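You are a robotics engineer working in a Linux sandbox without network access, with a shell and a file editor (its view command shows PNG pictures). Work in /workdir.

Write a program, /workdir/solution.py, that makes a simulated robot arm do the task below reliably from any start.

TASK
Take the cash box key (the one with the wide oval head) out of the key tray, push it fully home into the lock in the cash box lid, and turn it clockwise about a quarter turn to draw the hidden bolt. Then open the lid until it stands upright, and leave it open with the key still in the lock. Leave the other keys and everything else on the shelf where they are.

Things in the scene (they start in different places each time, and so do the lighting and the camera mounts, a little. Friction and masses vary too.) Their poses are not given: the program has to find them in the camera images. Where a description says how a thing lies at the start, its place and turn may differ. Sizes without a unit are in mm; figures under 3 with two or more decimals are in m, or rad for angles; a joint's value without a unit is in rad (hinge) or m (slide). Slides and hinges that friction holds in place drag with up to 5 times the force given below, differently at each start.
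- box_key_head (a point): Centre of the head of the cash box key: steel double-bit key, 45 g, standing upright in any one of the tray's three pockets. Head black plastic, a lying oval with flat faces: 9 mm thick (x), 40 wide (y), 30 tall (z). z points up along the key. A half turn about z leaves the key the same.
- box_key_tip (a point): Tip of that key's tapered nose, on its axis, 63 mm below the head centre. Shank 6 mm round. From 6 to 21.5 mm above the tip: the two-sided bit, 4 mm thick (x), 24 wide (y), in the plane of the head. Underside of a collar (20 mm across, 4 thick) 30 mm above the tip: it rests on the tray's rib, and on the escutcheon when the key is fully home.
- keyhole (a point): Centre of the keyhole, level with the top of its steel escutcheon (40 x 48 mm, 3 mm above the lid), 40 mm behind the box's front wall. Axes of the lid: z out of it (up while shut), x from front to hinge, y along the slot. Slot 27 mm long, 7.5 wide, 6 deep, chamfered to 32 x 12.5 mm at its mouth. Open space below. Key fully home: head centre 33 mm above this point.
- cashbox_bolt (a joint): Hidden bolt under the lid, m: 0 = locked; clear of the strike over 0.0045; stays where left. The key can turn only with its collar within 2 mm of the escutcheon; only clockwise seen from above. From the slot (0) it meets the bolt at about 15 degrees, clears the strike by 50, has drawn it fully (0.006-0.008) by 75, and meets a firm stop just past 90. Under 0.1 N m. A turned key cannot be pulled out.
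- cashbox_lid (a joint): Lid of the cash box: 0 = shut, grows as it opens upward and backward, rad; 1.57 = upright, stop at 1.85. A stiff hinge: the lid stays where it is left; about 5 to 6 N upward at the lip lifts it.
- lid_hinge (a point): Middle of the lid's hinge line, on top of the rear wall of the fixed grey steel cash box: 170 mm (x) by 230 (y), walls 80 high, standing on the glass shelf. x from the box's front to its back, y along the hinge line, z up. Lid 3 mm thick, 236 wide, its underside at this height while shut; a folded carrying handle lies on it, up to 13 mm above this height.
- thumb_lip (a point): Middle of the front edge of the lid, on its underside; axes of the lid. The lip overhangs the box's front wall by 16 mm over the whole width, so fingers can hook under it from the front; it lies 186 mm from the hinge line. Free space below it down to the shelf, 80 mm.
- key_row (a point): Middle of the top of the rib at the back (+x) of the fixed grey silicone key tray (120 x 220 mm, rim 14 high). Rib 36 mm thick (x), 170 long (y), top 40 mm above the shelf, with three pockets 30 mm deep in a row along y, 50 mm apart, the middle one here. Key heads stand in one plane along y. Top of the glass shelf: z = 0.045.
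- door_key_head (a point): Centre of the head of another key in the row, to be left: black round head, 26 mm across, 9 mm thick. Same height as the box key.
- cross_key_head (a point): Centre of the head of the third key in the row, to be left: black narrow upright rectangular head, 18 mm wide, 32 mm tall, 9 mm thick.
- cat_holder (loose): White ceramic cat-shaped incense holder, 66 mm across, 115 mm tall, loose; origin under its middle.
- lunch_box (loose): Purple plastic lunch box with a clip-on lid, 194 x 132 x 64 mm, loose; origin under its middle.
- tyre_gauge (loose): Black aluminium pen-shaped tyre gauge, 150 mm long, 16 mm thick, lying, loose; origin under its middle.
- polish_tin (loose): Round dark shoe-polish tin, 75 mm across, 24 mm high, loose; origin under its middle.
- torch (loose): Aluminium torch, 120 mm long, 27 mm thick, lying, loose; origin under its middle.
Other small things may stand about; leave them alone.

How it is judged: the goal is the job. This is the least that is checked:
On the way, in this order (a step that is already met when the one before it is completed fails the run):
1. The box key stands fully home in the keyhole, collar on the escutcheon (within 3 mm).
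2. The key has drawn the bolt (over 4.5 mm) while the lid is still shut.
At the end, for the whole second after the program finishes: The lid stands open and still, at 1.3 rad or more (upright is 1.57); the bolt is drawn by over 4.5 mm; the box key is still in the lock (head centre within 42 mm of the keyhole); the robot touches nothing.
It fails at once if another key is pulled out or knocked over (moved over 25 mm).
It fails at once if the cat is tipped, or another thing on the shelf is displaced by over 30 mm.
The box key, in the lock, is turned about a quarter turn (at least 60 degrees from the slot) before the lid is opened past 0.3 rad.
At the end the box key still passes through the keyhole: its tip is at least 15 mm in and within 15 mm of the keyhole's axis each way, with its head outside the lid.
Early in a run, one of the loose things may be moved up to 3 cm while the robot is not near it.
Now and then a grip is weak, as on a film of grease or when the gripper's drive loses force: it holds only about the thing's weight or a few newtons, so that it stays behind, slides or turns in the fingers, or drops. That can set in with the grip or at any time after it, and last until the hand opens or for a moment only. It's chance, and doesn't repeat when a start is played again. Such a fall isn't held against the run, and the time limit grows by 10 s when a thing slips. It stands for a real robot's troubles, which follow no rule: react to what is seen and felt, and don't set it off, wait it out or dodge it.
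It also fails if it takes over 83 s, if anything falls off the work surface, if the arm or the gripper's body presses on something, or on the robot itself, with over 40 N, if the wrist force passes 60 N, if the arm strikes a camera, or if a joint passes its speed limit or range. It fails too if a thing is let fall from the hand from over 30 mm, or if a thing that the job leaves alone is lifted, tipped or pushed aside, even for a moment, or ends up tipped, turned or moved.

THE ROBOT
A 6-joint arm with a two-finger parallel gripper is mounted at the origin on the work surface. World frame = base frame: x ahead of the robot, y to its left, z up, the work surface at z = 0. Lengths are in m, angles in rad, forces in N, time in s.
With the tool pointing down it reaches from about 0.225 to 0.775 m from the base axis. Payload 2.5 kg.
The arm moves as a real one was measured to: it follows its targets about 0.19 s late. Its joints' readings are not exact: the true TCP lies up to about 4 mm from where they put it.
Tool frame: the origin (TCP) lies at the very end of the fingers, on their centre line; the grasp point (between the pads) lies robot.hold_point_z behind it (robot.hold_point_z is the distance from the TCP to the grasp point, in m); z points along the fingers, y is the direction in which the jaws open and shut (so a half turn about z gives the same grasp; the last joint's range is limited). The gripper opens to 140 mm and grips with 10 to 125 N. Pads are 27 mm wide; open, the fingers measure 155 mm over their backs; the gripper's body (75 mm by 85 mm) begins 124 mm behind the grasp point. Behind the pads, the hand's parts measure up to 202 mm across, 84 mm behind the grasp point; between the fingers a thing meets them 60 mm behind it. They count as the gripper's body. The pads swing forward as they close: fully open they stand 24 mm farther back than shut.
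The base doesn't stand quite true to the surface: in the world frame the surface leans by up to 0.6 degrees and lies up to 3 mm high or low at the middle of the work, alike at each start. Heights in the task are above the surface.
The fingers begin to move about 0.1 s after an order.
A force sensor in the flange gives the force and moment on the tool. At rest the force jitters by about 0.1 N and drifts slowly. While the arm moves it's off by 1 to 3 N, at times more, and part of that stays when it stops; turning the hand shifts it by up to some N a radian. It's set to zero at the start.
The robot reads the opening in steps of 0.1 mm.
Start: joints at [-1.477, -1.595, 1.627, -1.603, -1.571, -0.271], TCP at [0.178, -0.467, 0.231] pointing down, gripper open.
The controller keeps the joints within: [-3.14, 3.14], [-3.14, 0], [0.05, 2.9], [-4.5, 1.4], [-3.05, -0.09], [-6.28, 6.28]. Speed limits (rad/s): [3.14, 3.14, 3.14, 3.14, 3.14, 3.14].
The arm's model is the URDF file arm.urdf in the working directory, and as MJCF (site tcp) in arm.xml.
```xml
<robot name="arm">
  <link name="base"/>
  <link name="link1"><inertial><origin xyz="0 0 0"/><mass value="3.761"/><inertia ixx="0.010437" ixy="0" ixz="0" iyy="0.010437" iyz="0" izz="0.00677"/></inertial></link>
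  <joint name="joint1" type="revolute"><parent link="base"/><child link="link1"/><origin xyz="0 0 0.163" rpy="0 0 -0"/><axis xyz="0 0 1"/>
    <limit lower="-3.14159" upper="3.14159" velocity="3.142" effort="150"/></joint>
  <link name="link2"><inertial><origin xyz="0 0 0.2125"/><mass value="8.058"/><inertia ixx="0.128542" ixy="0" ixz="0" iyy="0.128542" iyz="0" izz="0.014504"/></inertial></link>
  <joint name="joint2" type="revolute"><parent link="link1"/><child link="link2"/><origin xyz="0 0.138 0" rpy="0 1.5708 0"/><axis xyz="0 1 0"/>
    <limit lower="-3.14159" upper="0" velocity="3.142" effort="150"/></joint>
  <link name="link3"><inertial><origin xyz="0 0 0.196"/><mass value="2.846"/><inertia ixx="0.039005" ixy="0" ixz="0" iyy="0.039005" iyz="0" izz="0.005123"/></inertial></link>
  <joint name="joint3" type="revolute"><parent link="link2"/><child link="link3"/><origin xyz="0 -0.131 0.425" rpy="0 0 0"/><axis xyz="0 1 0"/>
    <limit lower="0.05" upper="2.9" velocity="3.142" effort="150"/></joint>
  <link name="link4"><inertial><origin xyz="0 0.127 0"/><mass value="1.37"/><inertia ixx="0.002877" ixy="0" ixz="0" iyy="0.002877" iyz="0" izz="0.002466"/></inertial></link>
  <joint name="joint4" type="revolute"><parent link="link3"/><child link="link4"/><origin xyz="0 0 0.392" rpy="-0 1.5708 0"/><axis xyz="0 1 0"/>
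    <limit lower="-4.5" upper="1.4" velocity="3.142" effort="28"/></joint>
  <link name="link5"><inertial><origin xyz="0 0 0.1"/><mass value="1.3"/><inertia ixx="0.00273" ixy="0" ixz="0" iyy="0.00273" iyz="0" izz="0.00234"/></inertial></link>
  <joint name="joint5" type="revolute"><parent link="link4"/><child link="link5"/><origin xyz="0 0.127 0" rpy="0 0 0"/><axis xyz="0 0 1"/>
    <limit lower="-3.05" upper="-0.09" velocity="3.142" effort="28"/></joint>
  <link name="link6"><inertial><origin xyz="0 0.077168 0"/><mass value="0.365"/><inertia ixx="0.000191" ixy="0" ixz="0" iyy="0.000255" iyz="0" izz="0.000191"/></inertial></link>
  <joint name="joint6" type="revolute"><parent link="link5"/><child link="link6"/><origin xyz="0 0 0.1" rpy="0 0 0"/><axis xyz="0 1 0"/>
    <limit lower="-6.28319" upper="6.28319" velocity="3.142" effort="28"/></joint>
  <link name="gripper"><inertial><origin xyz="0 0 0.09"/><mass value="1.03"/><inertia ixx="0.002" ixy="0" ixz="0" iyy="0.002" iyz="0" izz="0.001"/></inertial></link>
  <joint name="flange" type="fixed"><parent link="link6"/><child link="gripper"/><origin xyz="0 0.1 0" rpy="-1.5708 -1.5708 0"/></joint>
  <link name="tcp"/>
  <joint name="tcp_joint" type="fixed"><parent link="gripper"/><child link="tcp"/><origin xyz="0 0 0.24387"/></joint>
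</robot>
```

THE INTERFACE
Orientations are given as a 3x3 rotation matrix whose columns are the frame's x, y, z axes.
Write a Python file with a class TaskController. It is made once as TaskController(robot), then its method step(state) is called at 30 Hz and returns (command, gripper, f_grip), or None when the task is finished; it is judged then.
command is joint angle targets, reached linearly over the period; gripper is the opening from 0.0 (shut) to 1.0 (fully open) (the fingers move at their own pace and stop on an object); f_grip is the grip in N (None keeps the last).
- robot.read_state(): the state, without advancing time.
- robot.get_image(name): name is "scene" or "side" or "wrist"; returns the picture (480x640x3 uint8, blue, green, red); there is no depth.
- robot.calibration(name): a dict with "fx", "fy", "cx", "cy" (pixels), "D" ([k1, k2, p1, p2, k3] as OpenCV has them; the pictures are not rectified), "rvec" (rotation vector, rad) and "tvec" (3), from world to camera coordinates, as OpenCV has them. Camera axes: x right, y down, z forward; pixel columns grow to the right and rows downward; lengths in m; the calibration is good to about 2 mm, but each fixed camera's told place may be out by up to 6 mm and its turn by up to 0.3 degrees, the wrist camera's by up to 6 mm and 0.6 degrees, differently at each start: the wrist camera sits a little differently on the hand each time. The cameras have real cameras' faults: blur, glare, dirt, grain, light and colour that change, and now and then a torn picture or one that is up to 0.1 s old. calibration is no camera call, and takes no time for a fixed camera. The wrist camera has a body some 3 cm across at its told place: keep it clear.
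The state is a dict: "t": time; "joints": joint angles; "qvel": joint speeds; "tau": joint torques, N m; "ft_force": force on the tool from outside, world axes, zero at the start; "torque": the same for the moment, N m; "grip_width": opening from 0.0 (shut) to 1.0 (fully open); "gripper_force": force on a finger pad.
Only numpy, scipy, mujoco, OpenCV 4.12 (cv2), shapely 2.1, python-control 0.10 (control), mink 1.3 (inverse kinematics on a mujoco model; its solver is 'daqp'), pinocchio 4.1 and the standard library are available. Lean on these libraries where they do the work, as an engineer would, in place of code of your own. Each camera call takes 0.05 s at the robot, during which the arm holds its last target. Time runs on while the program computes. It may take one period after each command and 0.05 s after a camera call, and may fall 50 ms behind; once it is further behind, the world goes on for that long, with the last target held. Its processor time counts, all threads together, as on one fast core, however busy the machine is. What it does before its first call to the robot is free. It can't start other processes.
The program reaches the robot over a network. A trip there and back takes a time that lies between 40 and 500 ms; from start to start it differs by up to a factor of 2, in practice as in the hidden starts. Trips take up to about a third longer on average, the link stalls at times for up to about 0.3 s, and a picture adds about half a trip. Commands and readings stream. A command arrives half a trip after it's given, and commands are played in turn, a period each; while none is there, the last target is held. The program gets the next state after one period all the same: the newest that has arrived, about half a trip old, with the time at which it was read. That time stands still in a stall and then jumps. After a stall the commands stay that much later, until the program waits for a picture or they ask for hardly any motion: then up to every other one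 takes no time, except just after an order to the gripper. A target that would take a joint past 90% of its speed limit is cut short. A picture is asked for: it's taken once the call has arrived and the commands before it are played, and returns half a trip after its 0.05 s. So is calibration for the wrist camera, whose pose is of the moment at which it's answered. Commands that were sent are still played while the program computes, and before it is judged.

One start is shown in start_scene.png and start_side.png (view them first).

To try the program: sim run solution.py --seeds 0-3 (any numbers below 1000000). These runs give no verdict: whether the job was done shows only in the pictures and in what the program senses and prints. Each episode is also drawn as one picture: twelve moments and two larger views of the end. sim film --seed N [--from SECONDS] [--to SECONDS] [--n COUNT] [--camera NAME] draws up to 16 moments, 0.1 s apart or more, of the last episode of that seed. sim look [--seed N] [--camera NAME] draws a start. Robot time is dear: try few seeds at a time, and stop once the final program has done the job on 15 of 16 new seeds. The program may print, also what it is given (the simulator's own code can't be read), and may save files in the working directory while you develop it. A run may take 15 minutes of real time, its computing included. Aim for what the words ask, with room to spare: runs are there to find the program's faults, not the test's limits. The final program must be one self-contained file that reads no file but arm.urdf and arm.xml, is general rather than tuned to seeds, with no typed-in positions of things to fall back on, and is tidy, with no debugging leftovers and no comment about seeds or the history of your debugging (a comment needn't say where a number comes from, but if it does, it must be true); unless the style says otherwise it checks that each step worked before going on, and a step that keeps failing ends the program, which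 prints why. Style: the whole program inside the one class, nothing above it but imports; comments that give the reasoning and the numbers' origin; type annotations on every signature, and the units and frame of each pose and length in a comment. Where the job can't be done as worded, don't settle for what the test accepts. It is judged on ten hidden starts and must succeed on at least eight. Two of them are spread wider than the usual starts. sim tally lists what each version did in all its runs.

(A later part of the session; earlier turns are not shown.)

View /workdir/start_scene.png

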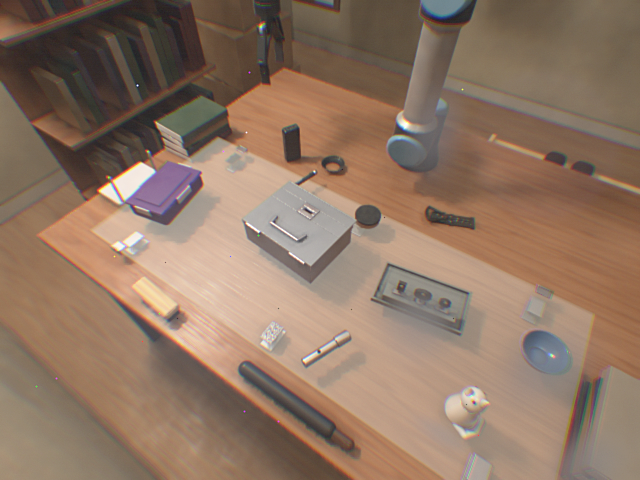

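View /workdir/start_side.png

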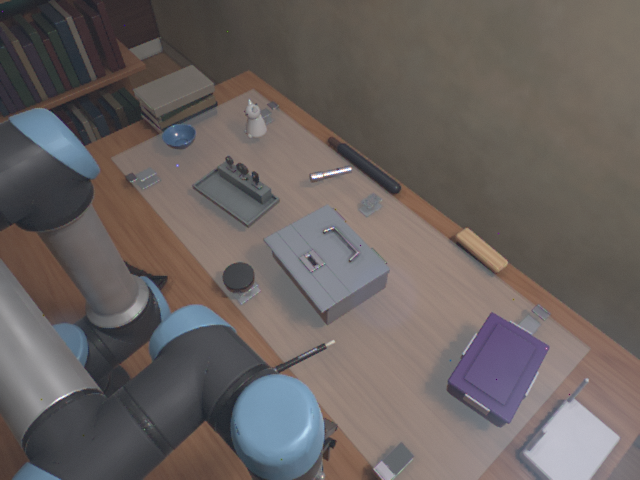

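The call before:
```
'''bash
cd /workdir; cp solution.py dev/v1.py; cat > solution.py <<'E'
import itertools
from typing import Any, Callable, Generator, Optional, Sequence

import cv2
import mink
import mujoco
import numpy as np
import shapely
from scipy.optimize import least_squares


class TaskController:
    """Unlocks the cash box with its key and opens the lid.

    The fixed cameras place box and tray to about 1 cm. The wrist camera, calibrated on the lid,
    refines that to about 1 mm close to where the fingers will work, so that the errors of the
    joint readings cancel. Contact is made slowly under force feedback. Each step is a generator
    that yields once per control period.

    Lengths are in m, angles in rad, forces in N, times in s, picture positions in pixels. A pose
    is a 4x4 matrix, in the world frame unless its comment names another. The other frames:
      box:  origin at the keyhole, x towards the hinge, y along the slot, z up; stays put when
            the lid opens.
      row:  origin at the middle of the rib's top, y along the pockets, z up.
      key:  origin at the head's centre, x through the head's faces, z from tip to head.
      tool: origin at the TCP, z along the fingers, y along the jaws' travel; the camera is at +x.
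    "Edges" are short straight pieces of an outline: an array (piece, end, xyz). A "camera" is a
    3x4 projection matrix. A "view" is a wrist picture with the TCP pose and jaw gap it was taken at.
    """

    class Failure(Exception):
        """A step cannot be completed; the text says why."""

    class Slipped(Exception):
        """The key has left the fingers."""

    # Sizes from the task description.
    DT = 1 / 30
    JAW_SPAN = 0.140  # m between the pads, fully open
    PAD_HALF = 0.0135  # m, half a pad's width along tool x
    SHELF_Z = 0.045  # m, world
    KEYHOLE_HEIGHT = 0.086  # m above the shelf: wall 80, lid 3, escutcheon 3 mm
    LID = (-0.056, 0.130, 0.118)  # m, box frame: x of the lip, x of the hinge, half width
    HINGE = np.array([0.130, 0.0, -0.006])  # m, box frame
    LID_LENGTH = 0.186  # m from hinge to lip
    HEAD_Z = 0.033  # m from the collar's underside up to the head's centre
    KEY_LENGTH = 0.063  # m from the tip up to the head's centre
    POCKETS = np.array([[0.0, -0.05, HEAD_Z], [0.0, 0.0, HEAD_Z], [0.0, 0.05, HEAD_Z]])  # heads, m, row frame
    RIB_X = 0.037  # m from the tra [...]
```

        yield from self.move(self.pose([0, 0, 0.085]) @ self.target, speed=0.15)
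        # With the face that lay upward turned to the front, the hand leans towards the robot.
        upright = self.box @ self.pose([0, 0, self.HEAD_Z], [0, 0, np.pi])
        for _ in range(3):
            yield from self.move(self.pose(self.box[:3, :3] @ [0.03, 0, 0.065]) @ upright @ np.linalg.inv(held))
            view = yield from self.look()
            seen, share = self.fit_key([view], view["tcp"] @ held, [0.001, 0.001, 0.001, 0.08, 0.03, 0.02], 5)
            if share > 0.5:
                held = np.linalg.inv(view["tcp"]) @ seen
            if (yield from self.lower_into_slot(upright @ np.linalg.inv(held), 0.0)) < 0.012:
                yield from self.release()
                return
            yield from self.move(self.pose([0, 0, 0.015]) @ self.target, speed=0.05)
        raise self.Failure("the key that fell does not go into the slot")

    def find_lying_key(self, near: np.ndarray, radius: float = 0.2) -> Generator[None, None, np.ndarray]:
        """Returns the pose of a key lying within `radius` (m) of a point (m, world)."""
        self.gap = self.LOOK_GAP
        height = self.box[2, 3] + 0.04 + 0.4 * radius  # m, world: high enough to take it all in
        yield from self.rise_to(self.box[2, 3] + 0.04)
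        area = (near[0] - radius, near[0] + radius, near[1] - radius, near[1] + radius)
        for side in (0.03, -0.06):  # m, world y: the second try looks past other reflections
            yield from self.move(self.hand([near[0] - 0.05 - 0.3 * radius, near[1] + side, height], 0))
            wide = yield from self.look()
            key = self.spot_lying_key(wide, area)
            # The close view is taken 80 mm to one side of the wide one's line of sight, for depth.
            across = 0.08 * np.sign(key[1, 3] - wide["tcp"][1, 3])
            yield from self.move(self.hand([key[0, 3] - 0.06, key[1, 3] + across, self.box[2, 3] + 0.04], 0))
            key, share = self.fit_key([wide, (yield from self.look())], key, [0.006, 0.006, 0.006, 0.1, 0.1, 0.1], 8)
            if share > 0.55:
                return key
        raise self.Failure("the key fell and is not to be seen")

    def spot_lying_key(self, view: dict, area: tuple[float, ...]) -> np.ndarray:
        """Returns the likeliest pose of a key lying on shelf or lid in an area (x from, to, y from, to; m, world)."""
        camera = self.projection(view, self.mount)
        flat = self.lying([0, 0, 0], 0)
        overhead = self.intrinsics @ self.hand([0, 0, 1], 0)[:3] @ flat
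        edges = self.apply(flat, self.key_edges(overhead)[0])
        best_score, best = -1.0, np.eye(4)
        for lid, ground in ((False, -self.KEYHOLE_HEIGHT), (True, -0.003)):  # m, box z

            def possible(points: np.ndarray) -> np.ndarray:
                return (self.on_lid(points) == lid) & self.unhidden(view, points)

            found, score = self.search_plane([(view["image"], camera)], area, self.box[2, 3] + ground + 0.009, 0.0015,
                                             edges, np.radians(np.arange(0, 360, 5)), possible)
            if score > best_score:
                best_score, best = score, self.lying(found[:3, 3] - [0, 0, 0.009 - self.LYING_HEIGHT], self.heading(found))
        return best

    def fit_key(self, views: list[dict], key: np.ndarray, spread: Sequence[float], reach: int) -> tuple[np.ndarray, float]:
        """Refines a key's pose within `spread` (m, rad; key frame). Also returns the share of edges that matched."""
        outlines = [self.key_edges(self.projection(view, self.mount) @ key) for view in views]

        def model(change: np.ndarray, view: int) -> tuple:
            # A lying head can mirror the lamp, so it need not be darker than its surroundings.
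            return self.mount, key @ self.pose(change[:3], change[3:]), outlines[view][0], np.zeros(len(outlines[view][0]), bool)

        change, matched = self.fit_edges(views, model, np.array(spread), reach)
        return model(change, 0)[1], float(min(np.nanmean(flags) for flags in matched))

    def move_lying_key(self, key: np.ndarray, goal: np.ndarray) -> Generator:
        """Moves a lying key from one pose to another with the hand upright."""
        ground = self.pose(key[:3, 3] - [0, 0, self.LYING_HEIGHT], [0, 0, self.tip_heading(key)])
        # By the bit, whose flat ends square the key up, or else by the head: (m towards the tip, jaw gap in m).
        for along, gap in ((0.046, 0.036), (0.0, 0.052)):
            # Of the two turns that give the same grip, the one with the camera away from the robot.
            grasp = ground @ self.hand([along, 0, 0], 0 if ground[0, 0] > 0 else np.pi)
            if self.room_for_fingers(grasp, gap):
                break
        else:
            raise self.Failure("the key fell where the fingers have no room")
        yield from self.grip_lying(grasp, gap)
        yield from self.rise_to(self.box[2, 3] + 0.04)
        place = (self.pose(goal[:3, 3] - [0, 0, self.LYING_HEIGHT], [0, 0, self.tip_heading(goal)])
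                 @ np.linalg.inv(ground) @ grasp)
        yield from self.move(self.pose([0, 0, 0.04]) @ place)
        yield from self.touch_down(place)
        yield from self.release()

    def room_for_fingers(self, grasp: np.ndarray, gap: float) -> bool:
        """Whether upright fingers, `gap` (m) apart, can come down to a TCP pose past box, tray and keys."""
        def footprint(frame: np.ndarray, x_from: float, x_to: float, half_y: float) -> shapely.Polygon:
            return shapely.Polygon(self.apply(frame, self.rectangle(x_from, x_to, half_y, 0, 1.0)[:, 0])[:, :2]).envelope \
                if False else shapely.Polygon(self.apply(frame, np.array(
                    [[x_from, -half_y, 0], [x_to, -half_y, 0], [x_to, half_y, 0], [x_from, half_y, 0]]))[:, :2])

        if self.on_lid(grasp[:3, 3]):
            return True
        # The pads are 7.5 mm thick; at the height of lid and keys the linkage stands some 30 mm further out.
        pads = footprint(grasp, -self.PAD_HALF, self.PAD_HALF, gap / 2 + 0.0075)
        pads = pads.difference(footprint(grasp, -0.02, 0.02, gap / 2))
        linkage = footprint(grasp, -0.020, 0.020, gap / 2 + 0.038)
        rim = footprint(self.row, -0.058 - self.RIB_X, 0.058 - self.RIB_X, 0.108).exterior.buffer(0.002)
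        return not (pads.intersects(rim) or pads.intersects(footprint(self.row, -0.018, 0.018, 0.085))
                    or linkage.intersects(footprint(self.box, *self.LID))
                    or linkage.intersects(footprint(self.row, -0.005, 0.005, 0.065)))

    def grip_lying(self, grasp: np.ndarray, gap: float) -> Generator:
        """Grips a lying key at a TCP pose that puts the fingertips on the ground, from a jaw gap (m)."""
        self.gap = gap
        yield from self.move(self.pose([0, 0, max(self.box[2, 3] + 0.04 - grasp[2, 3], 0.03)]) @ grasp)
        height = yield from self.touch_down(grasp)
        # The pads swing forward by about 2 mm as they close.
        yield from self.move(self.pose([0, 0, height + 0.003]) @ grasp)
        yield from self.close_jaws(self.TURN_FORCE)

    def touch_down(self, goal: np.ndarray) -> Generator[None, None, float]:
        """Comes down on a TCP pose until contact. Returns the height above it (m)."""
        yield from self.move(self.pose([0, 0, 0.008]) @ goal, speed=0.12)
        yield from self.settle()
        return (yield from self.press(goal, 0.008, 0.0))

    # ------------------------------------------------------------------ the lid

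    def hook(self, angle: float, depth: float, rise: float, swing: float) -> np.ndarray:
        """Returns the TCP pose that puts the shut fingers under the lid at `angle` (rad).

        The fingers point 45 degrees down, so up to that angle the lip rests on their upper side,
        and from there on their tip pushes the lid's underside. Their leading corner is `depth` (m)
        past the lip, raised by `rise` (m, box z), and 60 mm off the middle to miss the lock's case.
        `swing` (rad) turns the hand towards box -y within the plane of that upper side.
        """
        slope = max(angle, np.pi / 4)
        lip = self.HINGE + self.LID_LENGTH * np.array([-np.cos(angle), 0, np.sin(angle)])
        corner = lip + depth * np.array([np.cos(slope), 0, -np.sin(slope)]) + [0, -0.06, rise]
        return (self.box @ self.pose(corner, [0, -np.pi / 4, 0]) @ self.hand([0, 0, 0], 0)
                @ self.pose([0, 0, 0], [swing, 0, 0]) @ self.pose([-self.PAD_HALF, -0.0075, 0]))

    def open_lid(self) -> Generator:
        self.gap, self.grip_force = 0.0, self.TURN_FORCE
        # Reaching straight at a near box folds the wrist against the upper arm; swinging the hand
        # aside opens the elbow. Beyond 35 degrees the knuckles come near the lip.
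        for swing in np.radians([0, 10, 20, 28, 35]):
            if self.joints_for(self.hook(0, -0.008, -0.004, swing))[2] < 2.25:
                break
        angle, rise = 0.0, 0.0
        for _ in range(3):
            # A lid that stuck partway is met from well below, as its angle is only roughly known.
            angle = max(angle - 0.15, 0.0)
            yield from self.move(self.hook(angle, -0.020, 0.040, swing))
            yield from self.move(self.hook(angle, -0.008, -0.004, swing))
            yield from self.settle()
            self.tare()
            # 17 mm along the fingers is 12 mm into the 16 mm overhang.
            yield from self.move(self.hook(angle, 0.017, -0.004, swing), speed=0.04)
            if angle == 0.0:
                angle, rise = yield from self.feel_for_lip(swing)
            yield from self.swing_lid(angle, rise, swing)
            yield from self.move(self.pose(-0.08 * self.box[:3, 0]) @ self.target)
            angle = yield from self.lid_angle()
            if angle > 1.45:
                return
        raise self.Failure("the lid does not stay on the fingers")

    def feel_for_lip(self, swing: float) -> Generator[None, None, tuple[float, float]]:
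        """Rises until the lip is felt. Returns the lid angle (rad) reached and the `rise` (m) of first touch.

        The rubber pads do not slide on the lip, so an arc begun at the wrong height jams against the hinge.
        """
        rise = -0.004
        while rise < 0.012 and self.wrench()[2] > -3.0:
            rise += 0.008 * self.DT
            yield from self.command(self.hook(0, 0.017, rise, swing))
        touch = self.tcp()[2, 3] - self.hook(0, 0.017, 0, swing)[2, 3]
        return (rise - touch) / self.LID_LENGTH, touch

    def swing_lid(self, start: float, rise: float, swing: float) -> Generator:
        """Carries the lid from `start` (rad) to upright, giving way to any force along the lid."""
        steps = int((1 + 3 * (np.pi / 2 - start)) / self.DT)
        outward = 0.0  # m, away from the hinge
        for i in range(1, steps + 1):
            force = self.wrench()[:3]
            if np.linalg.norm(force) > 45:  # the stiffest hinge takes 30 N
                raise self.Failure("the lid resists")
            # The force is as late as the joint readings, so its direction is judged by them.
            corner = self.apply(np.linalg.inv(self.box) @ self.tcp(), np.array([self.PAD_HALF, 0.0075, 0]))
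            radial = self.box[:3, :3] @ ((corner - self.HINGE) * [1, 0, 1])
            radial /= np.linalg.norm(radial)
            outward += self.give(force @ radial, 4.0, 0.0003)
            angle = start + (np.pi / 2 - start) * self.ease(i / steps)
            depth = np.interp(angle, [0.8, 1.3], [0.017, 0.022])  # on the upright lid, `rise` eats into the depth
            yield from self.command(self.pose(outward * radial) @ self.hook(angle, depth, rise, swing))
        yield from self.settle()

    # ------------------------------------------------------------------ arm and gripper

    def tcp(self) -> np.ndarray:
        """Returns the TCP pose by the newest joint readings."""
        self.arm.update(np.array(self.state["joints"]))
        return self.arm.get_transform_frame_to_world("tcp", "site").as_matrix()

    def solve(self, target: np.ndarray, seed: np.ndarray) -> np.ndarray:
        """Returns the joints (rad) for a TCP pose close to that of the joints `seed`."""
        self.arm.update(seed)
        self.tcp_task.set_target(mink.SE3.from_matrix(target))
        for _ in range(2):
            velocity = mink.solve_ik(self.arm, [self.tcp_task], self.DT, "daqp", damping=1e-8, limits=self.limits)
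            self.arm.integrate_inplace(velocity, self.DT)
        return self.arm.q

    def joints_for(self, goal: np.ndarray) -> np.ndarray:
        """Returns the joints (rad) in which a straight move to a TCP pose would end."""
        joints = self.joints
        for share in np.linspace(1 / 8, 1, 8):
            joints = self.solve(self.between(self.target, goal, share), joints)
        return joints

    def between(self, start: np.ndarray, goal: np.ndarray, share: float) -> np.ndarray:
        """Returns the TCP pose `share` of the way from one to another."""
        turn = cv2.Rodrigues(start[:3, :3].T @ goal[:3, :3])[0].ravel()
        # Near a half turn, go the way that passes with the camera outward: the last joint then cannot wind up.
        if np.linalg.norm(turn) > 2.4 and (start @ self.pose([0, 0, 0], turn / 2))[0, 0] < -0.3:
            turn *= 1 - 2 * np.pi / np.linalg.norm(turn)
        return self.pose(share * (goal[:3, 3] - start[:3, 3])) @ start @ self.pose([0, 0, 0], share * turn)

    def command(self, target: np.ndarray) -> Generator:
        """Spends one period going to a TCP pose."""
        if self.holding and self.width() < 0.003:
            self.holding = False
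            raise self.Slipped
        self.joints, self.target = self.solve(target, self.joints), target
        yield

    def move(self, goal: np.ndarray, speed: float = 0.4, arch: float = 0.0) -> Generator:
        """Moves straight to a TCP pose at up to `speed` (m/s), bowed upward by `arch` (m)."""
        start, end = self.target, self.joints_for(goal)
        length = float(np.linalg.norm(goal[:3, 3] - start[:3, 3]))
        travel = np.abs(end - self.joints).max()
        if length < 1e-4 and travel < 1e-3:
            return
        self.arm.update(end)
        missed = np.abs(self.arm.get_transform_frame_to_world("tcp", "site").as_matrix() - goal).max()
        if missed > 0.002 or end[2] > 2.75:  # with the elbow at about 2.8 rad the wrist can meet the upper arm
            raise self.Failure(f"the arm cannot reach {goal[:3, 3].round(3)}")
        # The eased peak speed is pi/2 times the mean. Joints get 2 of their 3.14 rad/s; the root
        # keeps the acceleration near 1.2 m/s^2.
        duration = max(np.pi / 2 * length / speed, np.pi / 2 * travel / 2.0, 2.0 * np.sqrt(length), 0.25)
        steps = int(np.ceil(duration / self.DT))
        for i in range(1, steps + 1):
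            share = self.ease(i / steps)
            yield from self.command(self.pose([0, 0, arch * np.sin(np.pi * share)]) @ self.between(start, goal, share))

    def rise_to(self, height: float) -> Generator:
        """Goes straight up to `height` (m, world), if the TCP is lower."""
        yield from self.move(self.pose([0, 0, max(height - self.target[2, 3], 0)]) @ self.target, speed=0.15)

    def settle(self) -> Generator:
        """Waits for the arm to arrive; a load can hold it off its target, so for 40 periods at most."""
        for _ in range(40):
            if np.abs(self.state["joints"] - self.joints).max() < 6e-4 and np.abs(self.state["qvel"]).max() < 0.01:
                return
            yield

    def set_jaws(self, gap: float) -> Generator:
        """Orders a jaw gap (m) and waits until the fingers have moved and come to rest."""
        self.gap = gap
        first, ordered, history = self.width(), self.state["t"], []
        for _ in range(60):
            yield
            now, width = self.state["t"], self.width()
            history.append((now, width))
            begun = abs(width - first) > 0.002 or now > ordered + 0.9
            if begun and any(now - then > 0.12 and abs(width - earlier) < 2.5e-4 for then, earlier in history):
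                return

    def close_jaws(self, force: float) -> Generator:
        """Grips the key with `force` (N). A grip that feels weak is taken again while the key is still supported."""
        self.grip_force, gap = force, self.gap
        for _ in range(3):
            yield from self.set_jaws(0.0)
            if self.width() < 0.003 or self.state["gripper_force"] > force / 2:
                self.holding = True  # if the fingers are empty, the next command finds that out
                return
            print(f"The grip is weak at {self.state['t']:.1f} s; gripping again.")
            yield from self.set_jaws(gap)
        raise self.Failure("the gripper has no force")

    def release(self) -> Generator:
        self.holding = False
        yield from self.set_jaws(self.LOOK_GAP)

    def width(self) -> float:
        """Returns the gap between the pads, m."""
        return self.state["grip_width"] * self.JAW_SPAN

    def tare(self) -> None:
        """Zeroes the force sensor, which every move shifts by some N."""
        self.bias = np.r_[self.state["ft_force"], self.state["torque"]]

    def wrench(self) -> np.ndarray:
        """Returns force (N) and moment (N m) on the tool since the last tare, world axes."""
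        return np.r_[self.state["ft_force"], self.state["torque"]] - self.bias

    def give(self, force: np.ndarray, deadband: float, rate: float) -> np.ndarray:
        """Returns one period's way (m) to give to a force, at `rate` (m/s per N) beyond `deadband` (N)."""
        return np.sign(force) * np.clip(np.abs(force) - deadband, 0, 15) * rate * self.DT

    @staticmethod
    def ease(share: float) -> float:
        return (1 - np.cos(np.pi * share)) / 2

    # ------------------------------------------------------------------ geometry

    @staticmethod
    def pose(position: Sequence[float], rotation: Sequence[float] = (0.0, 0.0, 0.0)) -> np.ndarray:
        """Returns the pose of a position (m) and a rotation vector (rad), in the frame they are given in."""
        matrix = np.eye(4)
        matrix[:3, :3] = cv2.Rodrigues(np.array(rotation, float))[0]
        matrix[:3, 3] = position
        return matrix

    def hand(self, position: Sequence[float], yaw: float) -> np.ndarray:
        """Returns a TCP pose pointing down, with the camera in the direction `yaw`; same frame as `position` (m)."""
        return self.pose(position, [0, 0, yaw]) @ np.diag([1.0, -1.0, -1.0, 1.0])

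    def lying(self, position: Sequence[float], heading: float) -> np.ndarray:
        """Returns the pose of a key lying flat, tip in the direction `heading`; same frame as `position` (m)."""
        return self.pose(position, [0, 0, heading]) @ self.pose([0, 0, 0], [0, -np.pi / 2, 0])

    @staticmethod
    def heading(pose: np.ndarray) -> float:
        """Returns the direction (rad) of a pose's x axis, seen from above."""
        return float(np.arctan2(pose[1, 0], pose[0, 0]))

    @staticmethod
    def tip_heading(key: np.ndarray) -> float:
        """Returns the direction (rad) in which a lying key's tip points, from its pose."""
        return float(np.arctan2(-key[1, 2], -key[0, 2]))

    @staticmethod
    def apply(matrix: np.ndarray, points: np.ndarray) -> np.ndarray:
        return points @ matrix[:3, :3].T + matrix[:3, 3]

    def project(self, camera: np.ndarray, points: np.ndarray) -> np.ndarray:
        """Returns the pixels of points (m, in the frame that the camera matrix is for)."""
        rays = self.apply(camera, points)
        return rays[..., :2] / rays[..., 2:]

    def on_lid(self, points: np.ndarray) -> np.ndarray:
        """Which points (m, world) lie within the shut lid's outline, seen from above."""
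        local = self.apply(np.linalg.inv(self.box), points)
        return (local[..., 0] > self.LID[0]) & (local[..., 0] < self.LID[1]) & (np.abs(local[..., 1]) < self.LID[2])

    @staticmethod
    def corners(x_from: float, x_to: float, half_y: float, z: float) -> np.ndarray:
        """Returns the corners of a level rectangle (m, in the frame of the arguments)."""
        return np.array([[x_from, -half_y, z], [x_to, -half_y, z], [x_to, half_y, z], [x_from, half_y, z]])

    @staticmethod
    def segments(corners: np.ndarray, length: float, trim: float) -> np.ndarray:
        """Cuts a closed outline into edges of about `length`, keeping `trim` away from its corners (m)."""
        pieces = []
        for start, end in zip(corners, np.roll(corners, -1, 0)):
            side = np.linalg.norm(end - start)
            shares = np.linspace(trim / side, 1 - trim / side, max(round(side / length), 1) + 1)
            points = start + shares[:, None] * (end - start)
            pieces.append(np.stack([points[:-1], points[1:]], 1))
        return np.vstack(pieces)

    def rectangle(self, x_from: float, x_to: float, half_y: float, z: float, length: float) -> np.ndarray:
        """Returns the edges of a level rectangle, each about `length` long (m, in the frame of the arguments)."""
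        return self.segments(self.corners(x_from, x_to, half_y, z), length, 0.002)

    @staticmethod
    def head(kind: str) -> np.ndarray:
        """Returns the vertices of a key's head (m, key frame)."""
        angles = np.linspace(0, 2 * np.pi, 24, endpoint=False)
        circle = np.c_[np.cos(angles), np.sin(angles)]
        face = {"box": circle * [0.020, 0.015], "door": circle * 0.013,
                "cross": np.array([[1, 1], [-1, 1], [-1, -1], [1, -1]]) * [0.009, 0.016]}[kind]
        return np.vstack([np.c_[np.full(len(face), x), face] for x in (-0.0045, 0.0045)])

    def silhouette(self, camera: np.ndarray, vertices: np.ndarray) -> np.ndarray:
        """Returns the edges that outline a convex body for a camera (m, in the frame of `vertices`)."""
        hull = cv2.convexHull(self.project(camera, vertices).astype(np.float32), returnPoints=False)
        return self.segments(vertices[hull.ravel()], 0.005, 0.0)

    def key_edges(self, camera: np.ndarray) -> tuple[np.ndarray, np.ndarray]:
        """Returns the edges that outline the whole box key for a camera (m, key frame)."""
        angles = np.linspace(0, 2 * np.pi, 12, endpoint=False)

        def cylinder(radius: float, top: float, bottom: float) -> np.ndarray:
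            rings = [np.c_[radius * np.cos(angles), radius * np.sin(angles), np.full(12, z)] for z in (top, bottom)]
            return self.silhouette(camera, np.vstack(rings))

        shank = np.vstack([cylinder(0.003, -0.017, -0.028), cylinder(0.003, -0.034, -0.041)])
        bit = self.silhouette(camera, np.array(list(itertools.product((-0.002, 0.002), (-0.012, 0.012), (-0.0415, -0.057)))))
        wide = np.vstack([cylinder(0.010, -0.029, -0.033), bit])
        # Where shank, collar and bit join there is no outline.
        edges = np.vstack([self.silhouette(camera, self.head("box")),
                           shank[np.abs(shank[:, 1, 2] - shank[:, 0, 2]) > 0.002],
                           wide[np.abs(wide.mean(1)[:, 1]) > 0.004]])
        return edges, edges

    # ------------------------------------------------------------------ pictures

    def calibration(self, name: str) -> tuple[np.ndarray, np.ndarray]:
        """Returns a camera's intrinsics (pixels) and the world's pose in its frame. Its told distortion is zero."""
        told = self.robot.calibration(name)
        intrinsics = np.array([[told["fx"], 0, told["cx"]], [0, told["fy"], told["cy"]], [0, 0, 1]])
        return intrinsics, self.pose(np.ravel(told["tvec"]), np.ravel(told["rvec"]))

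    def look(self) -> Generator[None, None, dict]:
        """Returns a view. It is taken at rest, where a stale or torn picture shows the same scene."""
        yield from self.settle()
        image = self.robot.get_image("wrist").astype(np.float32)
        self.state = self.robot.read_state()
        return {"image": image, "tcp": self.tcp(), "gap": self.width()}

    def projection(self, view: dict, mount: np.ndarray) -> np.ndarray:
        """Returns a view's camera for world points, given the wrist camera's pose in the tool frame."""
        return self.intrinsics @ np.linalg.inv(view["tcp"] @ mount)[:3]

    def unhidden(self, view: dict, points: np.ndarray) -> np.ndarray:
        """Which points (m, world) a view shows, ahead of the fingers or between them."""
        eye = self.mount[:3, 3]
        rays = self.apply(np.linalg.inv(view["tcp"]), points) - eye
        # Where the lines of sight cross the plane of the open fingertips (m, tool frame).
        crossing = eye + rays * ((-0.008 - eye[2]) / rays[..., 2:])
        x, y = crossing[..., 0], crossing[..., 1]
        return (x > 0.021) | ((np.abs(y) < view["gap"] / 2 - 0.005) & (x > -0.055))

    def search_plane(self, pictures: list[tuple[np.ndarray, np.ndarray]], area: tuple[float, ...], height: float,
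                     cell: float, edges: np.ndarray, yaws: np.ndarray,
                     allowed: Optional[Callable[[np.ndarray], np.ndarray]] = None) -> tuple[np.ndarray, float]:
        """Returns the pose at which a flat outline best fits some (picture, camera) pairs, and its score (up to 1).

        The pictures are redrawn from above on a grid of `cell` over `area` (x from, to, y from, to) at
        `height` (all m, world). Only the direction of their edges counts, as their contrast changes
        with the light. `allowed` picks the world points at which the outline's origin may lie.
        """
        middles, along = edges.mean(1), edges[:, 1] - edges[:, 0]
        pad = int(np.linalg.norm(middles[:, :2], axis=1).max() / cell) + 2
        columns, rows = int((area[1] - area[0]) / cell), int((area[3] - area[2]) / cell)
        plane = np.array([[cell, 0, area[0] - pad * cell], [0, cell, area[2] - pad * cell], [0, 0, height], [0, 0, 1]])
        size = (columns + 2 * pad, rows + 2 * pad)
        field = np.zeros((2, size[1], size[0]), np.float32)  # cosine and sine of twice the gradient's direction
        for image, camera in pictures:
            log = np.log(cv2.GaussianBlur(image, (0, 0), 0.8).astype(np.float32) + 12)
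            top = cv2.warpPerspective(log, camera @ plane, size, flags=cv2.INTER_LINEAR | cv2.WARP_INVERSE_MAP)
            gx, gy = cv2.Sobel(top, -1, 1, 0) / 8, cv2.Sobel(top, -1, 0, 1) / 8
            xx, yy, xy = (gx * gx).sum(2), (gy * gy).sum(2), (gx * gy).sum(2)
            for layer, part in zip(field, (xx - yy, 2 * xy)):  # steps of under 3% a cell count as grain
                layer += cv2.GaussianBlur(part / (xx + yy + 0.03**2), (0, 0), 0.8)
        u, v = np.meshgrid(np.arange(columns), np.arange(rows))
        points = np.dstack([area[0] + cell * u, area[2] + cell * v, np.full(u.shape, height)])
        mask = (np.ones(u.shape) if allowed is None else allowed(points)).astype(np.uint8)
        best_score, best = -1.0, np.eye(4)
        for yaw in yaws if mask.any() else ():
            cells = np.rint(self.apply(self.pose([0, 0, 0], [0, 0, yaw]), middles)[:, :2] / cell).astype(int) + pad
            doubled = 2 * (np.arctan2(along[:, 1], along[:, 0]) + yaw + np.pi / 2)
            total = np.zeros((rows, columns), np.float32)
            for (left, upper), angle in zip(cells, doubled):
                for layer, weight in zip(field, (np.cos(angle), np.sin(angle))):
                    cv2.scaleAdd(layer[upper:upper + rows, left:left + columns], float(weight), total, total)
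            _, peak, _, (column, row) = cv2.minMaxLoc(total, mask)
            score = peak / len(edges) / len(pictures)
            if score > best_score:
                best_score, best = score, self.pose(points[row, column], [0, 0, yaw])
        return best, best_score

    @staticmethod
    def normals(pixels: np.ndarray) -> np.ndarray:
        """Returns the unit normals of projected edges; for a silhouette they point outward."""
        along = pixels[:, 1] - pixels[:, 0]
        return np.c_[along[:, 1], -along[:, 0]] / (np.linalg.norm(along, axis=1)[:, None] + 1e-9)

    @staticmethod
    def edge_strength(slope: np.ndarray, dark: np.ndarray) -> np.ndarray:
        """Rates relative colour steps. `dark` edges must brighten outward; for the rest a change of tint
        counts too, as the grey lid can be just as bright as the wood beside it."""
        grey = slope.mean(-1)
        tint = np.linalg.norm(slope - grey[..., None], axis=-1)
        return np.where(dark, np.maximum(grey, 0), np.hypot(grey, 1.5 * tint))

    def best_shift(self, image: np.ndarray, pixels: np.ndarray, dark: np.ndarray, reach: int) -> tuple[np.ndarray, float]:
        """Returns the shift within `reach` (pixels) that best lays projected edges on a picture, and its score."""
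        total = np.zeros((2 * reach + 1, 2 * reach + 1), np.float32)
        for middle, normal, is_dark in zip(pixels.mean(1), self.normals(pixels), dark):
            inner, outer = (cv2.getRectSubPix(image, total.shape, (middle + side * normal).tolist()) for side in (-0.8, 0.8))
            strength = self.edge_strength((outer - inner) / ((outer + inner).mean(2, keepdims=True) / 2 + 10), is_dark)
            total += strength / (strength + 0.1)  # saturates, so that a few strong edges cannot outvote the rest
        _, peak, _, place = cv2.minMaxLoc(total)
        return np.array(place) - reach, peak / max(len(pixels), 1)

    def edge_profiles(self, image: np.ndarray, pixels: np.ndarray, dark: np.ndarray,
                      reach: int) -> tuple[np.ndarray, np.ndarray, np.ndarray]:
        """Returns the edges' normals, offsets along them up to `reach` (pixels), and the edge strength at each."""
        normals, offsets = self.normals(pixels), np.arange(-reach - 0.5, reach + 0.51, 0.5)
        # Ten profiles along each edge are averaged against the grain.
        feet = pixels[:, :1] + np.linspace(0.05, 0.95, 10)[:, None] * (pixels[:, 1:] - pixels[:, :1])
        grid = (feet[:, :, None] + offsets[:, None] * normals[:, None, None]).astype(np.float32)
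        colour = cv2.remap(image, grid.reshape(-1, len(offsets), 2), None, cv2.INTER_LINEAR, borderMode=cv2.BORDER_REPLICATE)
        colour = colour.reshape(len(pixels), 10, len(offsets), 3).mean(1)
        slope = (colour[:, 2:] - colour[:, :-2]) / (colour.mean((1, 2))[:, None, None] + 10)
        return normals, offsets[1:-1], self.edge_strength(slope, dark[:, None])

    def nearest_edges(self, image: np.ndarray, pixels: np.ndarray, dark: np.ndarray,
                      reach: int) -> tuple[np.ndarray, np.ndarray, np.ndarray]:
        """Returns for each projected edge its normal, the nearby pixel where the picture has it, and a weight."""
        normals, offsets, strength = self.edge_profiles(image, pixels, dark, reach + 1)
        is_peak = (strength[:, 1:-1] >= strength[:, :-2]) & (strength[:, 1:-1] > strength[:, 2:])
        merit = (np.sqrt(strength) * np.exp(-0.5 * (offsets / (0.6 * reach)) ** 2))[:, 1:-1] * is_peak
        best = merit.argmax(1) + 1
        before, peak, after = (strength[np.arange(len(pixels)), best + i] for i in (-1, 0, 1))
        offset = offsets[best] + 0.25 * np.clip((before - after) / (before - 2 * peak + after - 1e-9), -1, 1)  # parabola
        return normals, pixels.mean(1) + offset[:, None] * normals, is_peak.any(1) * peak / (peak + 0.03)

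    def fit_edges(self, views: list[dict], model: Callable[[np.ndarray, int], tuple], spread: np.ndarray,
                  reach: int) -> tuple[np.ndarray, list[np.ndarray]]:
        """Fits a model's parameters to views, starting from zero and up to `reach` pixels off.

        `model(parameters, view index)` gives the camera's pose in the tool frame, the thing's pose,
        its edges (m, its own frame) and which of them are dark inside. `spread` is each parameter's
        expected size. Also returns per view and edge 1 if it matched, 0 if not, and NaN if hidden.
        """
        def outline(change: np.ndarray, index: int) -> np.ndarray:
            mount, frame, edges, _ = model(change, index)
            return self.project(self.projection(views[index], mount) @ frame, edges)

        def misses(change: np.ndarray) -> list[np.ndarray]:
            return [((outline(change, index)[seen].mean(1) - found) * normals).sum(1)
                    for index, (seen, normals, found, _) in enumerate(matches)]

        def residuals(change: np.ndarray) -> np.ndarray:
            # Cauchy loss on the edges (half a pixel of noise) but not on the expected sizes.
            miss, scale = np.concatenate(misses(change)), window / 4
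            weights = np.concatenate([match[3] for match in matches])
            return np.r_[2 * weights * np.sign(miss) * scale * np.sqrt(np.log1p((miss / scale) ** 2)), change / spread]

        change = np.zeros(len(spread))
        for round_, window in enumerate((5, 3, 2, 2)):  # pixels
            matches = []
            for index, view in enumerate(views):
                _, frame, edges, dark = model(change, index)
                seen = self.unhidden(view, self.apply(frame, edges.mean(1)))
                if not seen.any():
                    return change, [np.zeros(len(model(change, i)[2])) for i in range(len(views))]
                pixels = outline(change, index)[seen]
                if round_ == 0:
                    pixels = pixels + self.best_shift(view["image"], pixels, dark[seen], reach)[0]
                matches.append((seen, *self.nearest_edges(view["image"], pixels, dark[seen], window)))
            change = least_squares(residuals, change, x_scale=spread, max_nfev=6).x
        matched = []
        for miss, (seen, _, _, weight) in zip(misses(change), matches):
            matched.append(np.full(len(seen), np.nan))
            matched[-1][seen] = (np.abs(miss) < 1.0) & (weight > 0.3)
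        return change, matched
E
python - <<'E'
s=open('/workdir/solution.py').read()
a=s.index("            return shapely.Polygon(self.apply(frame, self.rectangle");b=s.index("        if self.on_lid(grasp")
s=s[:a]+"            return shapely.Polygon(self.apply(frame, self.corners(x_from, x_to, half_y, 0))[:, :2])\n\n"+s[b:]
s=s.replace("def key_edges(self, camera: np.ndarray) -> tuple[np.ndarray, np.ndarray]","def key_edges(self, camera: np.ndarray) -> np.ndarray")
s=s.replace('''        edges = np.vstack([self.silhouette(camera, self.head("box")),
                           shank[np.abs(shank[:, 1, 2] - shank[:, 0, 2]) > 0.002],
                           wide[np.abs(wide.mean(1)[:, 1]) > 0.004]])
        return edges, edges''','''        return np.vstack([self.silhouette(camera, self.head("box")),
                          shank[np.abs(shank[:, 1, 2] - shank[:, 0, 2]) > 0.002],
                          wide[np.abs(wide.mean(1)[:, 1]) > 0.004]])''')
s=s.replace("self.key_edges(overhead)[0]","self.key_edges(overhead)").replace("outlines[view][0], np.zeros(len(outlines[view][0]), bool)","outlines[view], np.zeros(len(outlines[view]), bool)")
open('/workdir/solution.py','w').write(s)
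E
cat > dev/tail.py <<'E'

import pickle as _pk, inspect as _ins
_Base=TaskController
class _Rob:
    def __init__(s,r,log): s.r=r;s.log=log
    def read_state(s): return s.r.read_state()
    def calibration(s,n):
        k=s.r.calibration(n);s.log['cal'][n]=k;return k
    def get_image(s,n):
        im=s.r.get_image(n);s.log['im'].append((n,im,s.r.read_state()));return im
def _f(x):
    if isinstance(x,np.ndarray) and x.shape==(4,4): return str(x[:3,3].round(4))
    if isinstance(x,(float,np.floating)): return f'{x:.4f}'
    if isinstance(x,tuple): return ' '.join(map(_f,x))
    if isinstance(x,list): return str([round(float(np.nanmean(a)),2) for a in x])
    if isinstance(x,np.ndarray): return str((x*1e3).round(1))
    return str(x)
class TaskController(_Base):
    def __init__(s,r):
        s.log=dict(cal={},im=[],tr=[],notes=[]);super().__init__(_Rob(r,s.log));np.set_printoptions(precision=4,suppress=True,linewidth=170)
    def note(s,n,r):
        x=f' w={s.width():.4f} gf={s.state["gripper_force"]:.0f} F={s.wrench()[:3].round(1)}' if n in('press','close_jaws','twist','swing_lid','feel_for_lip') else ''
        print(f"{s.state['t']:.1f}",n,_f(r)+x);s.log['notes'].append((s.state['t'],(n,r)))
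    def step(s,st):
        try: o=super().step(st)
        except Exception:
            import traceback;print(traceback.format_exc());o=None
        s.log['tr'].append(np.r_[st['t'],st['joints'],st['ft_force'],st['torque'],st['grip_width']*.14,st['gripper_force'],s.target[:3,3],s.tcp()[:3,3]])
        if o is None:
            for k in('box','row','mount','fixed','intrinsics'): s.log[k]=getattr(s,k,None)
            n='%05d'%(int(np.abs(s.log['cal']['scene']['tvec']).sum()*1e6)%100000)
            _pk.dump(s.log,open(f'data/r{n}.pkl','wb'));print('log',n,'max q3 %.2f'%np.array(s.log['tr'])[:,3].max())
        return o
def _wrap(n):
    f=getattr(_Base,n)
    if _ins.isgeneratorfunction(f):
        def g(s,*a,**k):
            r=yield from f(s,*a,**k);s.note(n,r);return r
    else:
        def g(s,*a,**k):
            r=f(s,*a,**k);s.note(n,r);return r
    setattr(TaskController,n,g)
for _n in('search_plane','fit_edges','fit_row','fit_key','sag_in_hand','press','close_jaws','twist','feel_for_lip','swing_lid','lid_angle','room_for_fingers'):_wrap(_n)
E
python - <<'E'
s=open('/workdir/dev/o.py').read()
s=s.replace("    V=[dict(","    def at(s):\n        c.state=s;return c.tcp()\n    V=[dict(").replace("c.tcp_at(s['joints'])","at(s)")
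open('/workdir/dev/o.py','w').write(s)
E
cat > dev/o3.py <<'E'
from o import *
I=[]
sp=TC.search_plane
def w(s,*a):
    r=sp(s,*a);print('  ',r[0][:3,3]*1e3,np.degrees(s.heading(r[0])),r[1]);return r
TC.search_plane=w
for n in('79186','60282','52920','01878'):
    L,c,V=load(n);v=V[-3];near=v['tcp'][:3,3]+[.1,0,0];t=time.time()
    k=c.spot_lying_key(v,(near[0]-.2,near[0]+.2,near[1]-.2,near[1]+.2));print(n,time.time()-t)
    vs=[v]+([V[-1]] if n in('60282','52920') else [])
    k2,sh=c.fit_key(vs,k,[.006]*3+[.1]*3,8);print('  fit',k2[:3,3]*1e3,c.box[2,3]*1e3-86,k2[2,:3],sh)
    for v in (vs*2)[:2]:
        cam=c.projection(v,c.mount)@k2;I.append(draw(v,c.project(cam,c.key_edges(cam)),6,12))
tile(I,4)
L,c,V=load('60282')
class R:
    def calibration(s,n):return L['cal'][n]
    def get_image(s,n):return L['im'][n=='side'][1]
c.robot=R();t=time.time();c.survey();print(time.time()-t)
E
python dev/o3.py
```

View /workdir/m.png

```text
   [ 562.54 -478.61   54.19] 100.0 0.21605631283351354
   [ 478.54 -328.61  137.19] 50.0 0.4816465037209647
79186 0.2711033821105957
  fit [ 477.1  -328.13  129.13] 45.189579769921636 [ 0.99 -0.03  0.11] 0.8620689655172413
   [496.72  65.01  53.96] 85.0 0.4983020169394357
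   [583.72 -87.99 136.96] 165.0 0.2455181394304548
60282 0.26778078079223633
  fit [495.9   64.27  55.28] 44.96122234310599 [ 1.    0.02 -0.09] 0.9333333333333333
   [501.06 210.52  51.38] 45.0 0.45107500893729074
   [0. 0. 0.] 0.0 -1.0
52920 0.13443779945373535
  fit [502.13 210.74  58.  ] 42.38024050329827 [ 1.   -0.02 -0.05] 0.7833333333333333
   [661.95  70.08  55.93] 105.00000000000001 0.4673051152910505
   [514.95 -73.92 138.93] 85.0 0.14417941229684011
01878 0.24406003952026367
  fit [663.58  69.96  44.66] 46.925544793486154 [1.   0.08 0.01] 0.9333333333333333
   [579. -96. 129.] -12.0 0.6376922441565472
   [585. 219.  59.] -14.0 0.6371942407944623
0.4587266445159912
```

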